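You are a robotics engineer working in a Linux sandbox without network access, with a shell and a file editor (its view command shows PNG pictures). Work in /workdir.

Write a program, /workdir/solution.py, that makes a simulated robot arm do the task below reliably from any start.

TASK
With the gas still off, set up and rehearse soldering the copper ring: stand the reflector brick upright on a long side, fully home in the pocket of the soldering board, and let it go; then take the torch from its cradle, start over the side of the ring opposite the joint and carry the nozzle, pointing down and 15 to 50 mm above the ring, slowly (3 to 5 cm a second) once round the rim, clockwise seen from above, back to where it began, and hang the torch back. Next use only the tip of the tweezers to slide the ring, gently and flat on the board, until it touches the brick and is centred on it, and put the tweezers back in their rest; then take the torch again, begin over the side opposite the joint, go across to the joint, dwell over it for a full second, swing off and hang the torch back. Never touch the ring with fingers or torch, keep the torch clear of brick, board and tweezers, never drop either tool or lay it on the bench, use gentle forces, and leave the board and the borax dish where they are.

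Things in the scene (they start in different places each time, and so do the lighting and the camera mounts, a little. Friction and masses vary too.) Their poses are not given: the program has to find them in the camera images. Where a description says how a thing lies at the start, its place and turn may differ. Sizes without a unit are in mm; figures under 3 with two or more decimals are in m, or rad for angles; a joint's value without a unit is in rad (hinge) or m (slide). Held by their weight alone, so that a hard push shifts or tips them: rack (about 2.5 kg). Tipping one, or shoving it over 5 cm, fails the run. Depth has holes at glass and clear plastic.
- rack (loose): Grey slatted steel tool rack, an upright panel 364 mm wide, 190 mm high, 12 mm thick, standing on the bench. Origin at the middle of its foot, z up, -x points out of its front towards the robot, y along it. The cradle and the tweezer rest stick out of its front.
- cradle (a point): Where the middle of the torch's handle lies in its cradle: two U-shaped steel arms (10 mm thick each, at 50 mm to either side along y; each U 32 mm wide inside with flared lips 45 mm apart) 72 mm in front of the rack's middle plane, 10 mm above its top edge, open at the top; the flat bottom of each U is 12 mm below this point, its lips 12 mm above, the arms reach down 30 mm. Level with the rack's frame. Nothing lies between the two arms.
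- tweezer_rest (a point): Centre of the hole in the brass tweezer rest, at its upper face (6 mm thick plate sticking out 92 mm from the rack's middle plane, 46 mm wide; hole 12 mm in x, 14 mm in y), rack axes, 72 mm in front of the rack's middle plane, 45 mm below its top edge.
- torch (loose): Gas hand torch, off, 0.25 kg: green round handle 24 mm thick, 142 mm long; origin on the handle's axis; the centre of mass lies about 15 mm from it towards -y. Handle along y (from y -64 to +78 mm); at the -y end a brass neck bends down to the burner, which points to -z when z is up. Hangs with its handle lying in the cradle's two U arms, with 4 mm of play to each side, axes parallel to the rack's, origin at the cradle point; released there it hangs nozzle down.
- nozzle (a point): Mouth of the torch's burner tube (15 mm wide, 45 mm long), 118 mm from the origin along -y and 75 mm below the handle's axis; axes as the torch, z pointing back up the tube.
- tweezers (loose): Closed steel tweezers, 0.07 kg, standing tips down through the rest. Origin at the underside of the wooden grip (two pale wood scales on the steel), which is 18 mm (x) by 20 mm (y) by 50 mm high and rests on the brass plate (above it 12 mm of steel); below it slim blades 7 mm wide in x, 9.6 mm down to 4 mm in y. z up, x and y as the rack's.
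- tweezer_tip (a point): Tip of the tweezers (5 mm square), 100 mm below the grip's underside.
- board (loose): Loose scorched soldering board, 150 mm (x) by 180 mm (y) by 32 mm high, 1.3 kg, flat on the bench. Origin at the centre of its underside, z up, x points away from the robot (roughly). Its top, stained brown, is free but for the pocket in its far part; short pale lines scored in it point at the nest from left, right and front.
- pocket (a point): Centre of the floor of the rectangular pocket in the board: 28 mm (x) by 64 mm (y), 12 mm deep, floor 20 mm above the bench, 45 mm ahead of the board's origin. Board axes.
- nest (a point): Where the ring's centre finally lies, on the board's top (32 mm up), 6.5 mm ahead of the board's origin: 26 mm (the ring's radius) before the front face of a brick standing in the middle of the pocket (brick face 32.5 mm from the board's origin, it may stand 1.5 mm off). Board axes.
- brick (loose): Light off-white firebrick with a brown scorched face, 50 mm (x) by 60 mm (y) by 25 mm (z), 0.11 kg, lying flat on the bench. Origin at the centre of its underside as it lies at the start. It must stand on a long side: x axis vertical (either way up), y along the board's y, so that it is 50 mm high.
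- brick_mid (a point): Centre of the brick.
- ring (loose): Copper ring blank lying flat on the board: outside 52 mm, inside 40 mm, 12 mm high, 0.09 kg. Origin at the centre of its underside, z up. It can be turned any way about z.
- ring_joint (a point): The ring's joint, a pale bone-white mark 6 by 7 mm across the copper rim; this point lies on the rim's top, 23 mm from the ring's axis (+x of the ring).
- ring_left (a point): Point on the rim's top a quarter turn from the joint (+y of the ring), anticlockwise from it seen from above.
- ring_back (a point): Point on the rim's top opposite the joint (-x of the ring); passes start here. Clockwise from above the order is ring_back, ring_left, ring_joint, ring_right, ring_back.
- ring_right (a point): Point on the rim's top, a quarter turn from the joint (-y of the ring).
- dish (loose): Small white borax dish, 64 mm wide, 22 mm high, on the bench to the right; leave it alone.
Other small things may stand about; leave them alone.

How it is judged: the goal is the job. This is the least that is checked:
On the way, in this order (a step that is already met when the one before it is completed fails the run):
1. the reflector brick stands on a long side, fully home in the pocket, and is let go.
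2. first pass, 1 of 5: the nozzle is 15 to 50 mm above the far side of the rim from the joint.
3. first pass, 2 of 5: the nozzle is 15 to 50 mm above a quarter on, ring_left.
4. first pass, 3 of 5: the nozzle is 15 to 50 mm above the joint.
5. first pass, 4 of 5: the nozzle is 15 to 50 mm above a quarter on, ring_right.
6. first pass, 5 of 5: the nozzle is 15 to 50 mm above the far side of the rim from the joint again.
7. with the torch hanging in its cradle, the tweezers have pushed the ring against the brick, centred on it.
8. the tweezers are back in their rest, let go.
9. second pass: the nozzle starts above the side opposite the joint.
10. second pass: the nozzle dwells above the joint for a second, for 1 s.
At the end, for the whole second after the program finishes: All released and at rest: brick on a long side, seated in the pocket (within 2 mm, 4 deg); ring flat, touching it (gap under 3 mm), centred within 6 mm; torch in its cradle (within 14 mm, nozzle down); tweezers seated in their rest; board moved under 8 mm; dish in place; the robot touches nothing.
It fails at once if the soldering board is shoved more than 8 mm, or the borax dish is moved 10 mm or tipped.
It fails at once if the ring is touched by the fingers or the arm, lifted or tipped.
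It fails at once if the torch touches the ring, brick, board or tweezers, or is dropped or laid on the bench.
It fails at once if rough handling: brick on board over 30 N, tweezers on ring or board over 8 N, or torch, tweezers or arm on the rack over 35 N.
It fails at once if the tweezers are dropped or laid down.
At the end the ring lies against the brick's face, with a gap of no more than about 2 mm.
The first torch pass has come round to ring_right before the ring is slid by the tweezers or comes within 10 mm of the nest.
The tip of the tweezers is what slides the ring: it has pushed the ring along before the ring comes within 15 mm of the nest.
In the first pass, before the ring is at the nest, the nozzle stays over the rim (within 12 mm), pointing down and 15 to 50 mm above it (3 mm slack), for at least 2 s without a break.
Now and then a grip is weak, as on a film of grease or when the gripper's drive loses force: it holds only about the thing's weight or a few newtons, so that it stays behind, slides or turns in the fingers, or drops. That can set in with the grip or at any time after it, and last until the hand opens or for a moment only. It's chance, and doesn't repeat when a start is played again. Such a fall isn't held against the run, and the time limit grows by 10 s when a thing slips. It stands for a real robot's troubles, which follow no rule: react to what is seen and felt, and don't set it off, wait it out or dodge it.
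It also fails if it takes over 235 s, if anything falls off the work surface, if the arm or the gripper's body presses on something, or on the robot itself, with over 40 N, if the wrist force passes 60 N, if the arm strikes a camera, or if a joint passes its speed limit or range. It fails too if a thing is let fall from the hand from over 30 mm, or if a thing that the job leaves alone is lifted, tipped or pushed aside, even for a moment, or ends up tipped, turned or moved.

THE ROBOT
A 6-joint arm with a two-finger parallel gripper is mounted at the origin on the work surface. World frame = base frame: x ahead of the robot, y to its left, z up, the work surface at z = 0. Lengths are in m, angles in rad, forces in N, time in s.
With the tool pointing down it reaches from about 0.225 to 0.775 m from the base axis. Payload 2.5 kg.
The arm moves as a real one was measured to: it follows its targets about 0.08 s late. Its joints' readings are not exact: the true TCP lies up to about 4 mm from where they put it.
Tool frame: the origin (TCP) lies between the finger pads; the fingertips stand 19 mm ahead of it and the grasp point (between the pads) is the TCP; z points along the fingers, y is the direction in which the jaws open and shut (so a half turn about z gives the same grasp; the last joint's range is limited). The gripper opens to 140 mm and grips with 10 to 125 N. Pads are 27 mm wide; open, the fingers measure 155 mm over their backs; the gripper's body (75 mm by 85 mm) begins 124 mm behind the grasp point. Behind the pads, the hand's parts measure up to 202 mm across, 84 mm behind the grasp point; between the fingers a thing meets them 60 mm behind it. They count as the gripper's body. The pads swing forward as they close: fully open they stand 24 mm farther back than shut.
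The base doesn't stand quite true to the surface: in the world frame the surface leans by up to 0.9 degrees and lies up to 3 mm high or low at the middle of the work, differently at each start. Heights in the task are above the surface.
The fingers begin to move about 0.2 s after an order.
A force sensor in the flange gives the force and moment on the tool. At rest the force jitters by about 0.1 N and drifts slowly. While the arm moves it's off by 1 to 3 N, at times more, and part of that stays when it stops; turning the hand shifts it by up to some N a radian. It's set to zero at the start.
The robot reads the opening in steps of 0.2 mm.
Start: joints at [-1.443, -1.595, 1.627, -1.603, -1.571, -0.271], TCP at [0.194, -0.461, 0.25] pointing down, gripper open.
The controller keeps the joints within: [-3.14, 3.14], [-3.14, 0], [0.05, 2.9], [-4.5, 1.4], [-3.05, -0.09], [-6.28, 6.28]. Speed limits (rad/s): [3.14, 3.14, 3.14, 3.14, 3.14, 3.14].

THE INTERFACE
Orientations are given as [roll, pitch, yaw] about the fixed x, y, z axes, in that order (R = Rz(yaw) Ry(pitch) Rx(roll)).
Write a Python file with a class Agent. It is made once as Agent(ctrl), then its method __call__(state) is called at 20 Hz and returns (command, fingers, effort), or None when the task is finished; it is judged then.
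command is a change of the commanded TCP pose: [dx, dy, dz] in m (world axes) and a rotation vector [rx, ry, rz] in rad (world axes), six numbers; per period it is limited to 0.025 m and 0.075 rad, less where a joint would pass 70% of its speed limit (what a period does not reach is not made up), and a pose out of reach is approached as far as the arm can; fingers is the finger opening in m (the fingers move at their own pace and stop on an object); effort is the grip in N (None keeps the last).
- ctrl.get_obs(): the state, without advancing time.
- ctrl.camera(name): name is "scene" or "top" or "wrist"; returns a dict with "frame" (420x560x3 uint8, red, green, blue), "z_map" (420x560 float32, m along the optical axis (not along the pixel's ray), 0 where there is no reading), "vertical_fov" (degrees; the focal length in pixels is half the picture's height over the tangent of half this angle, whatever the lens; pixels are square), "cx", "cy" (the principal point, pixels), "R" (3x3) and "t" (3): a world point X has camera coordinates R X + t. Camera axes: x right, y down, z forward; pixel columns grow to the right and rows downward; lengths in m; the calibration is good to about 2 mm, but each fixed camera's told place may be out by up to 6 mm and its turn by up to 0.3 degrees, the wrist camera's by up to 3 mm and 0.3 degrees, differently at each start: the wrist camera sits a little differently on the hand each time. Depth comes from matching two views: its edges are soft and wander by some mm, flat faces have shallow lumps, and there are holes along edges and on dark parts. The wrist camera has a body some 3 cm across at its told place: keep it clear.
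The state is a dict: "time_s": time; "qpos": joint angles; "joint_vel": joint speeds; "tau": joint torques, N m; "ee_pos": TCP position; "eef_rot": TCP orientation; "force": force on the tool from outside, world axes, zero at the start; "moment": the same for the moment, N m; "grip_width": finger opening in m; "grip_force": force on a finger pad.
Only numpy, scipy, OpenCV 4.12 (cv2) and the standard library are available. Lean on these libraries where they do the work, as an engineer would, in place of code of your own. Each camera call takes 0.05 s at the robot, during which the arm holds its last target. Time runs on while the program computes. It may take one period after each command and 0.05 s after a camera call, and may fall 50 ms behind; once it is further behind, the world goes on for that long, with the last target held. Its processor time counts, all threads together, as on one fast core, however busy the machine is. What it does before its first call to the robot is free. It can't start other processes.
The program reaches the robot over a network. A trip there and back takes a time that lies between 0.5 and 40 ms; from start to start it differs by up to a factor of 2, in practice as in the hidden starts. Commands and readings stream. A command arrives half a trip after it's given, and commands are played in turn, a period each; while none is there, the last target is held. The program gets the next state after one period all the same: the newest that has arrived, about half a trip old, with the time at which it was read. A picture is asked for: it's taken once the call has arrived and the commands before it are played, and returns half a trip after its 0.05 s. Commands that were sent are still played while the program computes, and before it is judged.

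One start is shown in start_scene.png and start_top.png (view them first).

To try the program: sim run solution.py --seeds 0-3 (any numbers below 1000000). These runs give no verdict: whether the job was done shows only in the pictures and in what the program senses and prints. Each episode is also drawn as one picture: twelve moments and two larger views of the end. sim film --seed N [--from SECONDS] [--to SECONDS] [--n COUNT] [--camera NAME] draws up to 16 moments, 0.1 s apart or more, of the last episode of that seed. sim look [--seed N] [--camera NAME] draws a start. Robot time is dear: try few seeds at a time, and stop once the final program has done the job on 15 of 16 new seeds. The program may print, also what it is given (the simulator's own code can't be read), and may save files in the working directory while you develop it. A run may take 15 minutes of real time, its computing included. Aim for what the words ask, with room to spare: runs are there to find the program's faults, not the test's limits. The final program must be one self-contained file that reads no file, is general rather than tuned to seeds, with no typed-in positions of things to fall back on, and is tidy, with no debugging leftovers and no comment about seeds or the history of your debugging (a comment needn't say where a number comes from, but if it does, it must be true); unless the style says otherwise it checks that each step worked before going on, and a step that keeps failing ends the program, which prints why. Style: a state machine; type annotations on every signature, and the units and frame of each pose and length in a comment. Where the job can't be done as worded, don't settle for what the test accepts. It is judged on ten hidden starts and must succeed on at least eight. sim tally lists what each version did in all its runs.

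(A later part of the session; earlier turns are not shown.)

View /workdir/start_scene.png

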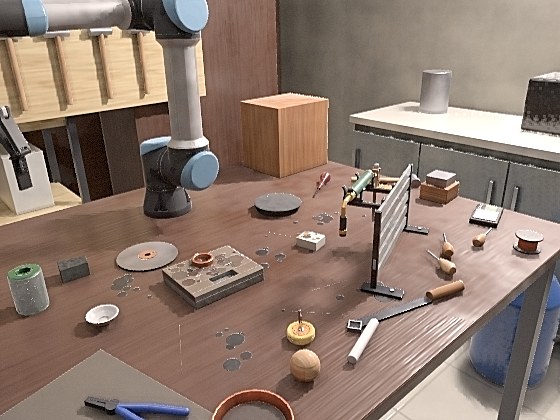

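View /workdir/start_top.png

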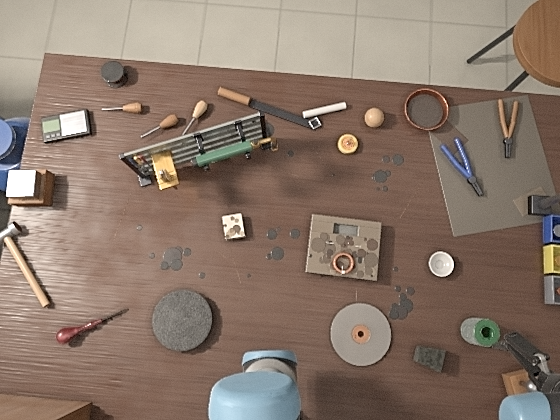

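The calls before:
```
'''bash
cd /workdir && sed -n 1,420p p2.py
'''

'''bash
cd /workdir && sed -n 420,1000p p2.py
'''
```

```text


# -------------------------------------------------------------------------------------- grasps

@dataclass(frozen=True)
class Grasp:
    """One way to hold a thing."""

    hand: Pose  # in the thing's frame
    width: float  # between the pads, m
    handicap: float = 0.0  # m of room that it must offer over a first-choice grasp

    @property
    def opening(self) -> float:
        """Of the jaws on the way in and out, m."""
        return self.width + 0.026


@dataclass(eq=False)
class Thing:
    """Something the hand carries."""

    name: str
    shape: Shape
    grasps: Callable[[Pose], list[Grasp]]  # from its world pose
    lies: Sequence[Pose]  # the turns in which it can come to rest on a level surface
    effort: float  # N
    play: Sequence[int]  # the hand frame freedoms in which it can slip between the pads
    pose: Pose = field(default_factory=shift)  # world frame, where last seen or let go
    home: bool = False  # in its pocket, cradle or rest
    lost: bool = False


def brick_grasps(pose: Pose) -> list[Grasp]:
    """First choice: slanted over a long edge, so that a quarter turn stands the brick up.

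    The others are for a brick that is hemmed in or has fallen; it may have to be laid out afresh.
    """
    across = turn(z=np.pi / 2) @ DOWN
    grasps = [Grasp(shift(0.012, 0, 0.0125) @ turn(y=np.pi / 4) @ DOWN, 0.06),
              Grasp(shift(0.012) @ turn(y=np.pi / 2) @ DOWN, 0.06),
              Grasp(shift(0.012) @ turn(y=np.pi / 2) @ across, 0.025, 0.006),
              Grasp(shift(z=0.009) @ DOWN, 0.06, 0.009),
              *[Grasp(shift(0, -0.015 * slant, 0.009 + 0.01 * abs(slant)) @ turn(x=slant) @ across,
                      0.05, 0.009 + 0.002 * abs(slant)) for slant in (0, -0.5, 0.5)]]
    if abs(pose[2, 1]) > 0.7:  # it stands on a short side
        grasps = [Grasp(shift(0, 0.017, 0.013) @ turn(x=-np.pi / 4) @ across, 0.05)]
    return [replace(grasp, hand=flip @ grasp.hand) for grasp in grasps for flip in BRICK_FLIPS]


def torch_grasps(pose: Pose) -> list[Grasp]:
    """From above, the camera over the neck: deep if the torch hangs, shallow if it lies."""
    roll = turn(y=np.arctan2(pose[2, 0], pose[2, 2]))
    ways = [(TORCH_BALANCE, -0.008, 0.0)]  # y and z of the TCP (m), slant along the handle (rad)
    if pose[2, 3] < 0.15:
        ways = [(y, 0.0105, 0) for y in (TORCH_BALANCE, 0.005, 0.025)]
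        ways += [(y, 0.0135, slant) for y in (TORCH_BALANCE, 0.015) for slant in (-0.4, 0.4)]
    return [Grasp(roll @ shift(0, y, z) @ turn(x=slant) @ turn(z=-np.pi / 2) @ DOWN, 0.024,
                  (y - TORCH_BALANCE) / 8 + abs(slant) / 50) for y, z, slant in ways]


def tweezer_grasps(pose: Pose) -> list[Grasp]:
    """Down the grip if they stand; slanted towards the tip, to stand them up, if they lie."""
    if pose[2, 2] > 0.8:
        return [Grasp(shift(z=0.027) @ turn(z=-np.pi / 2) @ DOWN, 0.018)]
    side = int(np.round(bearing(pose[2, :3]) / (np.pi / 2)))  # the one that faces up
    return [Grasp(turn(z=side * np.pi / 2) @ shift(0.017, 0, z - further)
                  @ turn(y=np.radians(slant)) @ DOWN,
                  0.018 if side % 2 else 0.02, handicap + further / 4)
            for slant, z, handicap in ((45, 0.036, 0), (30, 0.04, 0.004), (60, 0.032, 0.004),
                                       (75, 0.028, 0.008))
            for further in (0, 0.012)]


def raised(pose: Pose, height: float) -> Pose:
    """A world pose moved up by `height`, m."""
    return shift(z=height) @ pose


def way_out(hand: Pose) -> list[Pose]:
    """World poses by which the hand leaves a grasp: a little way up, then back along its axis."""
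    return [raised(hand, 0.025), raised(hand, 0.025) @ shift(z=-0.045)]


# ------------------------------------------------------------------------------- state machine

class State(Enum):
    SURVEY = auto()
    INSPECT_BOARD = auto()
    TAKE_BRICK = auto()
    SEAT_BRICK = auto()
    LAY_BRICK = auto()
    TAKE_TORCH = auto()
    CIRCLE_RIM = auto()
    CROSS_TO_JOINT = auto()
    HANG_TORCH = auto()
    TAKE_TWEEZERS = auto()
    PUSH_RING = auto()
    REST_TWEEZERS = auto()
    SEARCH = auto()
    DONE = auto()


TRIES = 5  # failures of one state that end the program
TRAVEL_SPEED = 0.25  # m/s
NEAR_SPEED = 0.08  # m/s
SPIN = 0.9  # rad/s
BUMP = 15.0  # N: a change in force that stops any move
FIRM = 90.0  # N: the grip once a thing has begun to slip
STANDOFF = 0.07  # m along the fingers, from where the hand looks before a grasp
TORCH_SPEED = 0.04  # m/s
NOZZLE_HEIGHT = 0.037  # m over the rim; the brick's top is 0.026 over it
TIP_HEIGHT = 0.005  # m over the board while pushing


class Agent:
    """Each state is a generator that yields arm commands and returns the next state."""

    def __init__(self, ctrl: Any) -> None:
        self.ctrl = ctrl
        self.state: dict[str, Any] = {}
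        self.forces: deque[Array] = deque(maxlen=10)  # the last half second, world axes, N
        self.coords = np.zeros(6)  # the commanded hand pose, see to_coords
        self.opening = FULL_OPENING  # commanded, m
        self.effort = 20.0  # N
        self.mount = np.eye(4)  # the wrist camera's told pose in the hand frame
        self.mount_error = np.zeros(3)  # hand frame, m
        self.bench = self.board = self.rack = np.eye(4)  # world poses
        self.ring = np.zeros(3)  # centre of its rim in the board frame, m
        self.clutter = np.zeros((0, 3))  # world points on the things that are left alone, m
        rolled = [turn(y=roll) for roll in np.radians(np.arange(0, 360, 45))]
        on_side = [turn(y=np.pi / 2), turn(x=np.pi / 2)]
        self.brick = Thing("brick", BRICK, brick_grasps, [np.eye(4), *on_side], 30, (0, 2, 4))
        self.torch = Thing("torch", TORCH, torch_grasps, rolled, 50, (0, 2, 3, 4), home=True)
        self.tweezers = Thing("tweezers", TWEEZERS, tweezer_grasps, on_side, 40, (0, 2, 4),
                              home=True)
        self.things = (self.brick, self.torch, self.tweezers)
        self.held: Thing | None = None
        self.grasp = Grasp(np.eye(4), 0.0)  # the one in use, or last used
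        self.in_hand = np.eye(4)  # the held thing's pose in the hand frame
        self.as_gripped = np.eye(4)  # the same, just after the fingers closed
        self.circled = self.ring_placed = self.dwelt = False
        self.program = self.run()

    def __call__(self, state: dict[str, Any]) -> tuple[Array, float, float] | None:
        self.state = state
        self.forces.append(np.array(state["force"]))
        command = next(self.program, None)
        return None if command is None else (command, self.opening, self.effort)

    def run(self) -> Steps[None]:
        """Step through the states; after a failure choose afresh, until one keeps failing."""
        handlers: dict[State, Callable[[], Steps[State]]] = {
            State.SURVEY: self.survey,
            State.INSPECT_BOARD: self.inspect_board,
            State.TAKE_BRICK: self.take_brick,
            State.SEAT_BRICK: self.seat_brick,
            State.LAY_BRICK: self.lay_brick,
            State.TAKE_TORCH: self.take_torch,
            State.CIRCLE_RIM: self.circle_rim,
            State.CROSS_TO_JOINT: self.cross_to_joint,
            State.HANG_TORCH: self.hang_torch,
            State.TAKE_TWEEZERS: self.take_tweezers,
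            State.PUSH_RING: self.push_ring,
            State.REST_TWEEZERS: self.rest_tweezers,
            State.SEARCH: self.search,
        }
        self.coords = to_coords(self.measured(), 0.0)
        failures: Counter[State] = Counter()
        state = State.SURVEY
        while state is not State.DONE:
            try:
                state = yield from handlers[state]()
            except Trouble as trouble:
                failures[state] += 1
                print(f"{self.state['time_s']:.1f} s, {state.name}: {trouble}")
                if failures[state] == TRIES:
                    print(f"Giving up: {state.name} has failed {TRIES} times.")
                    return
                yield from self.settle()
                if state not in (State.SURVEY, State.INSPECT_BOARD):
                    state = self.next_job()
        yield from self.wait(0.5)
        print(f"Done at {self.state['time_s']:.1f} s.")

    def settle(self) -> Steps[None]:
        """After a failure, let the arm and anything that is sliding come to rest."""
        try:
            yield from self.wait(0.3)
        except Trouble as trouble:
            print(f"{self.state['time_s']:.1f} s: {trouble}")

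    def next_job(self) -> State:
        """Put away what is in hand, then what has gone astray, then get on with the task."""
        rules = [
            (self.held is self.brick and self.brick_awkward(), State.LAY_BRICK),
            (self.held is self.brick, State.SEAT_BRICK),
            (self.held is self.torch, State.HANG_TORCH),
            (self.held is self.tweezers, State.REST_TWEEZERS),
            (any(thing.lost for thing in self.things), State.SEARCH),
            (not self.torch.home, State.TAKE_TORCH),
            (not self.tweezers.home, State.TAKE_TWEEZERS),
            (not self.brick.home, State.TAKE_BRICK),
            (not self.circled, State.TAKE_TORCH),
            (not self.ring_placed, State.TAKE_TWEEZERS),
            (not self.dwelt, State.TAKE_TORCH),
        ]
        return next((state for applies, state in rules if applies), State.DONE)

    # ---------------------------------------------------------------------------------- states

    def survey(self) -> Steps[State]:
        """Calibrate the wrist camera on the fingers and find everything roughly from above."""
        yield from self.wait(0.1)
        shot = self.ctrl.camera("wrist")
        self.mount = inv(self.measured()) @ camera_pose(shot)
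        self.mount_error = camera_error(View(shot, self.mount), np.eye(4))
        shot = self.ctrl.camera("top")
        view = View(shot, camera_pose(shot))
        self.bench = find_bench(view)
        self.board = find_slab(view, self.bench, BOARD_SIZE, 0.025, 0, "board")
        self.brick.pose = (find_slab(view, self.bench, 2 * BRICK_HALF, 0.014, 1.2, "brick")
                           @ shift(z=BRICK_HALF[2]))
        self.rack = find_rack(view, self.bench)
        self.torch.pose, self.tweezers.pose = self.rack @ CRADLE, self.rack @ REST
        self.leave_out_known(view, 0.018)
        self.clutter = find_clutter(view, self.bench)
        return State.INSPECT_BOARD

    def inspect_board(self) -> Steps[State]:
        """See board and ring from close by, and take the top camera's offset out of the rest."""
        rough = self.board
        yield from self.travel(rough @ shift(-0.04, 0, 0.15) @ DOWN)
        view = self.look()
        self.bench = find_bench(view)
        self.board = find_slab(view, self.bench, BOARD_SIZE, 0.025, 0, "board")
        self.see_board(view)
        self.ring = find_ring(view, self.board)
        offset = shift(*(self.board - rough)[:3, 3])
        self.rack, self.clutter = offset @ self.rack, apply(offset, self.clutter)
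        for thing in self.things:
            thing.pose = offset @ thing.pose
        return self.next_job()

    def take_brick(self) -> Steps[State]:
        yield from self.take(self.brick)
        return State.SEAT_BRICK

    def seat_brick(self) -> Steps[State]:
        """Line the brick up over the pocket by sight, lower it by feel, let go and look."""
        def check_hold(view: View) -> None:
            self.check_hold(view)
            if self.brick_awkward():
                raise Trouble("the brick is held so that the hand would foul the board")

        check_hold(self.look())
        yield from self.travel(self.brick_over_seat(0.045))
        for height in (0.022, 0.0145, 0.0145):
            view = self.look()
            check_hold(view)
            self.see_board(view)
            yield from self.move(self.brick_over_seat(height), speed=0.04)
        yield from self.touch(self.brick_over_seat(-0.003), 0.006, 4.0)
        yield from self.put_away(self.brick)
        return self.next_job()

    def lay_brick(self) -> Steps[State]:
        """Set the brick down in the open on a long face, pointing at the base if the hand can."""
        self.check_hold(self.look())
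        spot = self.free_spot()
        options = [(spot @ shift(z=BRICK_HALF[0 if side % 2 else 2]) @ turn(z=yaw)
                    @ turn(y=side * np.pi / 2) @ inv(self.in_hand),
                    replace(self.grasp, handicap=0.01 * abs(np.cos(yaw))))
                   for side in range(4) for yaw in np.radians(np.arange(0, 360, 45))]
        goal, _ = options[self.roomiest(options, self.brick)]
        yield from self.travel(raised(goal, 0.03))
        yield from self.move(raised(goal, 0.008), speed=0.04)
        yield from self.touch(raised(goal, -0.005), 0.006, 4.0)
        yield from self.let_go(self.brick)
        return self.next_job()

    def take_torch(self) -> Steps[State]:
        from_cradle = yield from self.take(self.torch)
        if from_cradle and not self.circled:
            return State.CIRCLE_RIM
        if from_cradle and self.ring_placed and not self.dwelt:
            return State.CROSS_TO_JOINT
        return State.HANG_TORCH

    def circle_rim(self) -> Steps[State]:
        """First pass: once round the rim, clockwise, from and to the side opposite the joint."""
        joint = yield from self.sight_ring()
        angles = joint + np.pi - np.linspace(0, 2 * np.pi, 73)
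        path = [self.nozzle_over(self.ring + RIM_RADIUS * heading(angle)) for angle in angles]
        yield from self.start_pass(path[0])
        yield from self.move(*path, speed=TORCH_SPEED, easing=0.2)
        yield from self.end_pass(path[-1])
        self.circled = True
        return State.HANG_TORCH

    def cross_to_joint(self) -> Steps[State]:
        """Second pass: from the side opposite the joint across to it, dwell, and swing off."""
        joint = yield from self.sight_ring()
        gap, off_centre, _ = self.nest() - self.ring
        if gap > 0.002 or abs(off_centre) > 0.005:
            self.ring_placed = False
            raise Trouble("the ring no longer lies against the middle of the brick")
        start, end = (self.nozzle_over(self.ring + side * RIM_RADIUS * heading(joint))
                      for side in (-1, 1))
        yield from self.start_pass(start)
        yield from self.move(end, speed=TORCH_SPEED, easing=0.2)
        yield from self.wait(1.3)
        yield from self.end_pass(end)
        self.dwelt = True
        return State.HANG_TORCH

    def hang_torch(self) -> Steps[State]:
        """Lower the handle into the cradle by feel, let go and look."""
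        def hand_at(height: float) -> Pose:
            """The hand's world pose with the handle this far (m) over the cradle.

            The hand can lean far towards the robot but little away from it. A torch that it
            cannot set upright swings down by itself, moved along to clear the end of the rack.
            """
            up = -self.in_hand[2, :3]
            roll = np.arctan2(up[0], up[2])
            slant = np.clip(roll, -0.75, 0.15) - roll
            along = -0.013 if abs(slant) > 0.8 else 0.0
            return self.rack @ CRADLE @ shift(0, along, height) @ turn(y=slant) @ inv(self.in_hand)

        self.check_hold(self.look())
        yield from self.bring_to_rack(hand_at(0.05))
        view = self.look()
        self.check_hold(view)
        self.see_rack(view)
        yield from self.move(hand_at(0.035), hand_at(0.004), speed=0.05)
        yield from self.touch(hand_at(-0.003), 0.006, 4.0)
        yield from self.put_away(self.torch)
        return self.next_job()

    def take_tweezers(self) -> Steps[State]:
        from_rest = yield from self.take(self.tweezers)
        return State.PUSH_RING if from_rest else State.REST_TWEEZERS

    def push_ring(self) -> Steps[State]:
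        """Slide the ring to the brick in short strokes, aiming each from a fresh picture."""
        yield from self.travel(self.tip_over(self.ring - (0.034, 0, 0), 0.05))
        pressed = False
        for _ in range(12):
            self.see_work(self.look())
            to_go = self.nest() - self.ring
            if pressed and to_go[0] < 0.0015 and abs(to_go[1]) < 0.003:
                self.ring_placed = True
                return State.REST_TWEEZERS
            if abs(to_go[1]) < 0.002 and to_go[0] < 0.005:
                to_go[:2] = max(to_go[0], 0.0003), 0
            length = norm(to_go)
            pressed = length < 0.005
            # The last stroke goes a little too far: the play in the pocket takes that up.
            stroke = length + 0.0014 if pressed else min(0.012, length - 0.003)
            yield from self.stroke(to_go / length, stroke, 0.005 if pressed else 0.012)
        raise Trouble("the ring does not get to the brick")

    def rest_tweezers(self) -> Steps[State]:
        """Thread the blades through the hole, lower the grip onto the plate, let go and look."""
        def hand_at(height: float) -> Pose:
            """The hand's world pose with the tweezers upright, this far (m) over their rest."""
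            return self.rack @ shift(z=height) @ REST @ turn(z=yaw) @ inv(self.in_hand)

        self.check_hold(self.look())
        if apply(inv(self.board) @ self.hand() @ self.in_hand, TIP[:3, 3])[2] < RIM_TOP + 0.02:
            yield from self.move(raised(self.hand(), 0.03), speed=0.05, easing=0.2)
        towards_wrist, towards_camera = -self.in_hand[2, :3], self.in_hand[0, :3]
        if towards_wrist[2] < 0.94:  # a slanted hand must lean away from the rack
            yaw = np.pi - bearing(towards_wrist)
        else:
            yaw = -np.pi / 2 - bearing(towards_camera)
        yield from self.bring_to_rack(hand_at(0.125))
        for height in (0.106, 0.104):
            view = self.look()
            self.check_hold(view)
            self.see_rack(view)
            yield from self.move(hand_at(height), speed=0.04)
        if ((yield from self.touch(hand_at(0.090), 0.012, 4.0))
                or (yield from self.touch(hand_at(0.005), 0.045, 7.0))):
            yield from self.move(hand_at(0.125), speed=NEAR_SPEED)
            raise Trouble("the blades caught on the rest")
        yield from self.touch(hand_at(-0.003), 0.006, 4.0)
        yield from self.put_away(self.tweezers)
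        return self.next_job()

    def search(self) -> Steps[State]:
        """Look down from high over the place where a thing was lost, and find how it lies."""
        thing = next(thing for thing in self.things if thing.lost)
        self.dwelt = False  # the fall may have moved the ring; the second pass checks on it
        for yaw in (0, -np.pi / 2, np.pi / 2):
            vantage = thing.pose[:3, 3] - 0.07 * heading(yaw)
            x, y, _ = np.clip(norm(vantage[:2]), 0.36, 0.6) * heading(bearing(vantage))
            yield from self.travel(shift(x, y, 0.3) @ turn(z=yaw) @ DOWN)
            self.opening = FULL_OPENING
            yield from self.wait(0.8)
            if self.spot(thing, self.look()):
                return self.next_job()
        raise Trouble(f"the {thing.name} cannot be found")

    # ------------------------------------------------------------------------ parts of a state

    def take(self, thing: Thing) -> Steps[bool]:
        """Grasp a thing and lift it clear. Returns whether it came from its proper place."""
        yield from self.approach(thing)
        start, was_home = self.hand(), thing.home
        up = (self.rack if was_home else self.bench)[:3, 2]
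        try:
            yield from self.grip(thing)
            yield from self.move(shift(*0.008 * up) @ start, speed=0.03, easing=0.2)
            self.check_hold(self.look(), strict=True)
        except Trouble:
            if not thing.lost:
                yield from self.touch(start, 0.015, 6.0)
                yield from self.let_go(thing)
```

```text
                yield from self.let_go(thing)
                thing.home = was_home
            raise
        if was_home and thing is not self.brick:
            lifted = shift(*(0.125 if thing is self.tweezers else 0.05) * up) @ start
            yield from self.move(lifted, speed=0.1)
            yield from self.move(self.before_rack(lifted), speed=0.18)
        else:
            yield from self.move(*way_out(start), speed=0.1)
        return was_home

    def before_rack(self, hand: Pose) -> Pose:
        """A world pose moved out over the open bench, so that no tool is carried over another."""
        return shift(*-0.1 * self.rack[:3, 0]) @ hand

    def bring_to_rack(self, hand: Pose) -> Steps[None]:
        """Carry the held tool to this world pose of the hand; an upright hand comes from the front."""
        if hand[2, 2] < -0.9 and apart(self.hand(), hand)[0] > 0.14:
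            yield from self.travel(self.before_rack(hand))
        yield from self.travel(hand)

    def approach(self, thing: Thing) -> Steps[None]:
        """Look at a thing from just short of the grasp, then put the open fingers round it."""
        for _ in range(3):
            expected, grasps = thing.pose, thing.grasps(thing.pose)
            self.grasp = grasps[self.roomiest([(expected @ g.hand, g) for g in grasps], thing)]
            self.opening, self.effort = self.grasp.opening, thing.effort
            yield from self.travel(expected @ self.grasp.hand @ shift(z=-STANDOFF))
            self.locate(thing, self.look())
            distance, angle = apart(expected, thing.pose)
            if distance < 0.02 and angle < 0.25:
                break
        else:
            raise Trouble(f"the {thing.name} cannot be pinned down")
        self.grasp = min(thing.grasps(thing.pose),
                         key=lambda grasp: sum(apart(grasp.hand, self.grasp.hand)))
        goal = thing.pose @ self.grasp.hand
        yield from self.move(goal @ shift(z=-0.045), goal @ shift(z=-0.008), speed=NEAR_SPEED)
        if (yield from self.touch(goal, 0.02, 5.0)):
            yield from self.move(self.hand() @ shift(z=-0.002), speed=0.02, easing=0.1)

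    def grip(self, thing: Thing) -> Steps[None]:
        """Close the fingers on a thing, check the grip and note how the thing sits in it."""
        yield from self.set_jaws(self.grasp.width - 0.005)
        self.opening = 0.0
        yield from self.wait(0.4)
        width, force = self.state["grip_width"], self.state["grip_force"]
        if abs(width + PAD_GIVE - self.grasp.width) > 0.004 or force < thing.effort / 2:
            raise Trouble(f"poor grip on the {thing.name}: {width * 1000:.0f} mm, {force:.0f} N")
        self.held, thing.home = thing, False
        self.in_hand = inv(self.hand()) @ thing.pose
        if thing is self.brick:  # name its sides so that the wrist ends up above and in front
            self.in_hand = min((self.in_hand @ flip for flip in BRICK_FLIPS),
                               key=lambda pose: pose[2, 0] + 0.3 * pose[2, 2] + 0.1 * pose[0, 2])
        self.see_hold(self.look())
        self.as_gripped = self.in_hand

    def roomiest(self, options: Sequence[tuple[Pose, Grasp]], thing: Thing) -> int:
        """Which of these world poses for the hand at a thing has most room to come and go."""
        obstacles = self.obstacles(thing)

        def room(goal: Pose, grasp: Grasp) -> float:
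            over_bench = lowest_fingertip(inv(self.bench) @ goal, grasp.width)
            if goal[2, 2] > -0.4 or over_bench < -0.003:
                return -np.inf
            ways = [goal, goal @ shift(z=-STANDOFF / 2), goal @ shift(z=-STANDOFF), *way_out(goal)]
            gaps = [self.clearance(way, grasp.opening, obstacles) for way in ways]
            if min(gaps) < 0:
                return -np.inf
            return (min(*gaps, over_bench + 0.01, 0.012) + 0.1 * np.mean(gaps)
                    - 0.002 * goal[2, 2] - grasp.handicap)

        rooms = [room(goal, grasp) for goal, grasp in options]
        if max(rooms) == -np.inf:
            raise Trouble(f"the hand has no way to get at the {thing.name}")
        return int(np.argmax(rooms))

    def let_go(self, thing: Thing) -> Steps[None]:
        """Open the jaws gently and draw the hand up and back."""
        if self.held:
            thing.pose, self.held = self.hand() @ self.in_hand, None
        self.opening = self.state["grip_width"]
        yield from self.set_jaws(self.grasp.opening)
        yield from self.move(*way_out(self.hand()), speed=0.12)

    def put_away(self, thing: Thing) -> Steps[None]:
        """Let go of the held thing if it is down in its place, and see that it stays there."""
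        self.check_hold(self.look())
        short = (self.hand() @ self.in_hand - self.home_of(thing))[2, 3]
        if short > 0.005:
            yield from self.move(raised(self.hand(), 0.02), speed=0.05)
            raise Trouble(f"the {thing.name} stopped {short * 1000:.0f} mm too high")
        yield from self.let_go(thing)
        thing.home = True
        self.locate(thing, self.look())
        if not thing.home:
            raise Trouble(f"the {thing.name} did not settle in place")

    def free_spot(self) -> Pose:
        """World pose of the emptiest place on the bench ahead of the base, x pointing outwards."""
        spots = [turn(z=angle) @ shift(radius)
                 for radius in np.arange(0.36, 0.5, 0.02) for angle in np.arange(-0.6, 0.61, 0.05)]
        room = KDTree(self.obstacles()[:, :2]).query([spot[:2, 3] for spot in spots])[0]
        return self.bench @ spots[np.argmax(room)]

    def brick_over_seat(self, height: float) -> Pose:
        """The hand's world pose with the held brick this far (m) over its seat."""
        return self.board @ shift(z=height) @ SEAT @ inv(self.in_hand)

    def brick_awkward(self) -> bool:
        """Whether seating the brick as it is held would bring the hand down on the board."""
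        hand = inv(self.board) @ self.brick_over_seat(0)
        return lowest_fingertip(hand, self.grasp.width) < BOARD_TOP + 0.001 or hand[2, 2] > -0.5

    def nozzle_over(self, spot: Array) -> Pose:
        """The hand's world pose with the nozzle pointing down over a spot in the board frame.

        The handle points back and to the left, away from the brick and the rack.
        """
        return (self.board @ shift(*spot[:2], RIM_TOP + NOZZLE_HEIGHT) @ turn(z=np.pi / 4)
                @ inv(self.in_hand @ NOZZLE))

    def sight_ring(self) -> Steps[float]:
        """With the torch in hand, find the ring and its joint's bearing (rad, board frame)."""
        yield from self.travel(raised(self.nozzle_over(self.ring + (0.02, 0.025, 0)), 0.035))
        view = self.look()
        self.see_work(view)
        return find_joint(view, self.board, self.ring)

    def start_pass(self, start: Pose) -> Steps[None]:
        """Bring the nozzle straight down to where a pass begins (the hand's world pose)."""
        yield from self.move(raised(start, 0.03), start, speed=0.06, easing=0.3)
        yield from self.wait(0.2)

    def end_pass(self, end: Pose) -> Steps[None]:
        """Check that the torch did not slip during the pass, and swing up and off."""
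        self.check_hold(self.look(), strict=True)
        yield from self.move(raised(end, 0.04) @ shift(x=-0.02), speed=NEAR_SPEED)

    def nest(self) -> Array:
        """Where the ring's centre touches the middle of the brick's face, board frame, m."""
        x, y = (inv(self.board) @ self.brick.pose)[:2, 3]
        return np.array([x - BRICK_HALF[2] - RING_RADIUS, y, RIM_TOP])

    def tip_over(self, spot: Array, height: float) -> Pose:
        """The hand's world pose with the tip this high (m) over a spot in the board frame."""
        return self.board @ shift(*spot[:2], BOARD_TOP + height) @ inv(self.in_hand @ TIP)

    def stroke(self, way: Array, length: float, speed: float) -> Steps[None]:
        """Push the ring `length` (m) along `way` (board frame) at `speed` (m/s), and ease off."""
        contact = self.ring - (RING_RADIUS + TIP_HALF * np.abs(way).sum()) * way
        tip = apply(inv(self.board) @ self.hand() @ self.in_hand, TIP[:3, 3])
        if norm(tip - np.r_[contact[:2], BOARD_TOP + TIP_HEIGHT]) > 0.01:
            behind = contact - 0.005 * way
            yield from self.move(self.tip_over(tip, max(0.025, tip[2] - BOARD_TOP)),
                                 self.tip_over(behind, 0.025), self.tip_over(behind, 0.016),
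                                 speed=0.05, easing=0.2)
            if (yield from self.touch(self.tip_over(behind, TIP_HEIGHT), 0.01, 3.0)):
                raise Trouble("the tip met something on its way down")
        else:
            yield from self.move(self.tip_over(contact - 0.0015 * way, TIP_HEIGHT), speed=0.02,
                                 easing=0.1)
        yield from self.touch(self.tip_over(contact + length * way, TIP_HEIGHT), speed, 3.0)
        yield from self.move(shift(*self.board[:3, :3] @ way * -0.003) @ self.hand(), speed=0.02,
                             easing=0.1)

    # ---------------------------------------------------------------------------------- seeing

    def look(self) -> View:
        """A wrist camera picture in the world frame, without the hand's own points."""
        shot = self.ctrl.camera("wrist")
        hand = camera_pose(shot) @ inv(self.mount)
        view = View(shot, hand @ shift(*-self.mount_error) @ self.mount)
        view.leave_out(hand_shape(self.state["grip_width"]), hand, 0.002)
        return view

    def see_board(self, view: View) -> None:
        """Correct the board's world pose from a close picture."""
        pose = view.fit(BOARD, self.board)
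        if view.agreement(BOARD, pose) < 0.7:
            raise Trouble("the board is not where it was")
        self.board = pose

    def see_work(self, view: View) -> None:
        """With a tool over the board: check the hold and the brick, and find the ring."""
        self.check_hold(view, strict=True)
        self.locate(self.brick, view)
        if not self.brick.home:
            raise Trouble("the brick no longer stands in the pocket")
        view.leave_out(BRICK, self.brick.pose, 0.003)
        self.ring = find_ring(view, self.board)

    def see_rack(self, view: View) -> None:
        """Correct the rack's world pose from a close picture."""
        pose = view.fit(RACK, self.rack, ON_BENCH, gates=(0.016, 0.008, 0.004, 0.003))
        if view.agreement(RACK, pose) < 0.5:
            raise Trouble("the rack is not where it was")
        self.rack = pose

    def home_of(self, thing: Thing) -> Pose:
        """The world pose in which a thing belongs."""
        if thing is self.brick:
            return self.board @ SEAT
        return self.rack @ (CRADLE if thing is self.torch else REST)

    def is_home(self, thing: Thing) -> bool:
        """Whether the thing's last seen pose is the one in which it belongs."""
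        pose = inv(self.home_of(thing)) @ thing.pose
        if thing is self.brick:
            angle = min(apart(pose, flip)[1] for flip in BRICK_FLIPS)
            return norm(pose[:3, 3]) < 0.004 and abs(pose[0, 3]) < 0.002 and angle < 0.07
        return bool(np.all(np.abs(pose[:3, 3]) < (0.008, 0.02, 0.005)) and pose[2, 2] > 0.9)

    def locate(self, thing: Thing, view: View) -> None:
        """Correct the world pose of a thing that is not in hand, and note whether it is home."""
        if thing.home:
            (self.see_board if thing is self.brick else self.see_rack)(view)
        if not thing.home:
            pose = view.fit(thing.shape, thing.pose, gates=(0.016, 0.008, 0.004, 0.003))
        elif thing is self.brick:
            pose = view.fit(BRICK, self.home_of(thing), (0, 1, 2, 3))
        elif thing is self.torch:
            guess = self.home_of(thing) @ shift(y=(inv(self.home_of(thing)) @ thing.pose)[1, 3])
            pose = view.fit(TORCH, guess, (0, 1, 2))
        else:  # tweezers that were picked up from a fall may rest a quarter turn round
            crosswise = abs(thing.pose[:3, 0] @ self.rack[:3, 1]) > 0.7
            pose = self.home_of(thing) @ turn(z=crosswise * np.pi / 2)
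        if view.agreement(thing.shape, pose) < 0.8 and not thing.home:
            turned = [turn(z=yaw) for yaw in np.radians(np.arange(0, 360, 30))]
            pose = view.best_fit(thing.shape, [pose, *[thing.pose @ way for way in turned]])
        if view.agreement(thing.shape, pose) < 0.5:
            thing.lost, thing.home = True, False
            raise Trouble(f"the {thing.name} cannot be seen in the expected place")
        thing.pose = pose
        thing.home = self.is_home(thing)

    def spot(self, thing: Thing, view: View) -> bool:
        """Look for a lost thing among what is new nearby, low down or about its own place."""
        self.bench = find_bench(view)
        view.keep(norm(view.cloud[:, :2] - thing.pose[:2, 3], axis=1) < 0.3)
        self.leave_out_known(view, 0.006)
        view.leave_out(RACK_FITTINGS, self.rack, 0.002)
        view.keep((view.cloud[:, 2] < 0.1)
                  | thing.shape.near(apply(inv(self.home_of(thing)), view.cloud), 0.03))
        view.keep(KDTree(self.clutter).query(view.cloud, distance_upper_bound=0.012)[0] > 0.012)
        pose = find_fallen(view, thing.shape, thing.lies, self.home_of(thing))
        if pose is not None:
            thing.pose, thing.lost = pose, False
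            thing.home = self.is_home(thing)
        return not thing.lost

    def see_hold(self, view: View) -> None:
        """Measure the held thing's pose in the hand, and take its points out of the view."""
        thing, hand = self.held, self.hand()
        pose = view.fit(thing.shape, hand @ self.in_hand, thing.play, hand)
        if view.agreement(thing.shape, pose) < 0.85:
            pose = self.refind_in_hand(view, pose)
        if view.agreement(thing.shape, pose) < 0.4:
            raise Trouble(f"the {thing.name} cannot be made out in the fingers")
        self.in_hand = inv(hand) @ pose
        view.leave_out(thing.shape, pose, 0.004)

    def refind_in_hand(self, view: View, doubtful: Pose) -> Pose:
        """A world pose for the held thing after a large slip, if one fits clearly better."""
        thing, hand = self.held, self.hand()
        for shape, pose in self.known_shapes(thing):
            view.leave_out(shape, pose, 0.002)
        slips = itertools.product((0, -0.015, 0.015), (0, 0.01, 0.02, 0.035),
                                  np.radians(np.arange(-75, 76, 15)))
        guesses = [hand @ shift(x, 0, z) @ turn(y=angle) @ self.in_hand for x, z, angle in slips]
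        if thing is self.torch:
            guesses += [doubtful @ turn(y=roll) for roll in np.radians(np.arange(-90, 91, 10))]
        pose = view.best_fit(thing.shape, guesses, thing.play, hand)
        between_pads = np.c_[np.zeros((7, 2)), np.linspace(-0.04, 0.018, 7)]
        gripped = thing.shape.distance(apply(inv(pose) @ hand, between_pads)).min() < 0.008
        gain = view.agreement(thing.shape, pose) - view.agreement(thing.shape, doubtful)
        return pose if gripped and gain > 0.08 else doubtful

    def check_hold(self, view: View, strict: bool = False) -> None:
        """Grip harder if the held thing has slipped; if `strict`, that is also a failure."""
        self.see_hold(view)
        distance, angle = apart(self.in_hand, self.as_gripped)
        if distance > 0.004 or angle > 0.09:
            self.effort = FIRM
            if strict:
                raise Trouble(f"the {self.held.name} slipped {distance * 1000:.0f} mm "
                              f"and {angle:.2f} rad in the fingers")

    def leave_out_known(self, view: View, reach: float) -> None:
        """Cut the cloud down to what stands on the bench, over `reach` (m) from known things."""
        view.keep(apply(inv(self.bench), view.cloud)[:, 2] > 0.008 + reach / 6)
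        for shape, pose in self.known_shapes(None):
            view.leave_out(shape, pose, reach)

    def known_shapes(self, skip: Thing | None) -> list[tuple[Shape, Pose]]:
        """Shapes and world poses of all that lies in a known place, but for `skip`."""
        return [(BOARD, self.board), (RING, self.board @ shift(*self.ring)), (RACK, self.rack),
                *[(thing.shape, thing.pose) for thing in self.things
                  if thing is not skip and thing is not self.held and not thing.lost]]

    # ---------------------------------------------------------------------------------- moving

    def measured(self) -> Pose:
        """The hand's world pose as the joints read it."""
        rotation = Rotation.from_euler("xyz", self.state["eef_rot"]).as_rotvec()
        return shift(*self.state["ee_pos"]) @ turn(*rotation)

    def hand(self) -> Pose:
        """The hand's commanded world pose."""
        return from_coords(self.coords)

    def obstacles(self, skip: Thing | None = None) -> Array:
        """World points (m) on everything the hand must keep away from."""
        parts = [apply(pose, shape.skin) for shape, pose in self.known_shapes(skip)]
        return thin(np.vstack([self.clutter, *parts]), 0.006)

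    def clearance(self, hand: Pose, opening: float, obstacles: Array) -> float:
        """Least distance (m, at most 0.06) from hand, wrist and held thing to the obstacles."""
        wrist = wrist_shape(hand)
        if wrist is None:
            return -np.inf
        parts = [(wrist, np.eye(4)), (hand_shape(opening), hand)]
        if self.held:
            parts.append((self.held.shape, hand @ self.in_hand))
        margins = np.where(obstacles[:, 2] > 0.1, 0.006, 0)  # what is up there is easily knocked
        least = 0.06
        for shape, pose in parts:
            points = apply(inv(pose), obstacles)
            close = shape.boxed(points, least + 0.006)
            least = np.min(shape.distance(points[close]) - margins[close], initial=least)
        return float(least)

    def step_to(self, coords: Array) -> Steps[None]:
        """Command one period's move, and feel whether the held thing is still safely gripped."""
        before, after = self.hand(), from_coords(coords)
        self.coords = coords
        yield np.r_[after[:3, 3] - before[:3, 3],
                    Rotation.from_matrix(after[:3, :3] @ before[:3, :3].T).as_rotvec()]
        thing = self.held
        if thing and self.state["grip_width"] < 0.003:
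            thing.pose, thing.lost, self.held = self.hand() @ self.in_hand, True, None
            raise Trouble(f"the {thing.name} slid out of the fingers")
        if thing and self.state["grip_force"] < thing.effort / 2 and self.effort < FIRM:
            self.effort = FIRM
            raise Trouble(f"the grip on the {thing.name} went weak")

    def wait(self, duration: float) -> Steps[None]:
        for _ in range(round(duration / PERIOD)):
            yield from self.step_to(self.coords)

    def set_jaws(self, opening: float) -> Steps[None]:
        """Move the jaws slowly to this opening (m), so that they do not knock anything."""
        count = int(abs(opening - self.opening) / (0.05 * PERIOD)) + 1
        for self.opening in np.linspace(self.opening, opening, count + 1)[1:]:
            yield from self.wait(PERIOD)
        yield from self.wait(0.25)

    def plan(self, poses: Sequence[Pose], speed: float, easing: float) -> Array:
        """One set of coords a period through world poses, corners rounded over `easing` (s)."""
        knots = [self.coords]
        for pose in poses:
            knots.append(to_coords(pose, knots[-1][3]))
        legs = np.diff(knots, axis=0)
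        spans = np.maximum(norm(legs[:, :3], axis=1) / speed,
                           norm(legs[:, 3:] * (1, 1.5, 1.5), axis=1) / SPIN)
        times = np.r_[0, np.cumsum(spans + 1e-6)]
        window = np.hanning(round(easing / PERIOD) + 2)[1:-1]
        ticks = PERIOD * np.arange(2 - len(window), times[-1] / PERIOD + len(window))
        return np.array([np.convolve(np.interp(ticks, times, column), window / window.sum(),
                                     "valid") for column in np.transpose(knots)]).T

    def move(self, *poses: Pose, speed: float, easing: float = 0.4) -> Steps[None]:
        """Move the hand through world poses at `speed` (m/s); back off from any bump."""
        path = self.plan(poses, speed, easing)
        for index, coords in enumerate(path):
            yield from self.step_to(coords)
            if index > 3 and norm(self.forces[-1] - self.forces[-5]) > BUMP:
                for back in path[max(index - 10, 0):index][::-1]:
                    yield from self.step_to(back)
                raise Trouble("the hand bumped into something")
            recent = path[max(index - 8, 0):index + 1, :3]
            if index > 8 and norm(recent - self.state["ee_pos"], axis=1).min() > 0.015:
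                yield from self.wait(0.4)
                self.coords = to_coords(self.measured(), self.coords[3])
                raise Trouble("the arm cannot follow its path")
        yield from self.wait(0.15)

    def touch(self, goal: Pose, speed: float, limit: float) -> Steps[bool]:
        """Creep to a world pose at `speed` (m/s). True if a force of `limit` (N) stops it."""
        unloaded = np.mean(list(self.forces)[-3:], axis=0)
        path = self.plan([goal], speed, 0.15)
        path = np.vstack([path, path[-1], path[-1], path[-1]])
        for index, coords in enumerate(path):
            yield from self.step_to(coords)
            if norm(self.forces[-1] - unloaded) > limit:
                yield from self.step_to(path[max(index - 3, 0)])
                yield from self.wait(0.15)
                return True
        return False

    def travel(self, goal: Pose) -> Steps[None]:
        """Go up, across and down to a world pose, no higher than it takes to stay clear."""
        start, obstacles = self.hand(), self.obstacles()
        opening = self.opening or self.state["grip_width"]
        ends = [(end[:3, 3], max(self.clearance(end, opening, obstacles), 0))
                for end in (start, goal)]

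        def route(bulge: float, height: float) -> list[Pose]:
            """By way of this height (m), its middle moved `bulge` (m) out from the base."""
            up, over = (raised(end, max(height - end[2, 3], 0)) for end in (start, goal))
            first = to_coords(up, self.coords[3])
            middle = from_coords((first + to_coords(over, first[3])) / 2)
            return [up, shift(*bulge * heading(bearing(middle[:3, 3]))) @ middle, over, goal]

        def shortfall(hand: Pose) -> float:
            """Clearance lacking, m; less is asked near an end that is itself tight."""
            wanted = min(0.025, *[gap + 0.3 * norm(hand[:3, 3] - place) for place, gap in ends])
            gap = self.clearance(hand, opening, obstacles)
            return wanted - gap if gap > 0 else np.inf

        least, best = np.inf, None
        heights = np.arange(min(start[2, 3], goal[2, 3]), 0.45, 0.03)
        for way in itertools.starmap(route, itertools.product((0, 0.08), heights)):
            lack = max(shortfall(from_coords(c)) for c in self.plan(way, TRAVEL_SPEED, 0.5)[::2])
            if lack < least - 0.002:
                least, best = lack, way
            if least < 0.003:
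                break
        if best is None:
            raise Trouble("there is no clear way for the hand")
        yield from self.move(*best, speed=TRAVEL_SPEED, easing=0.5)
```

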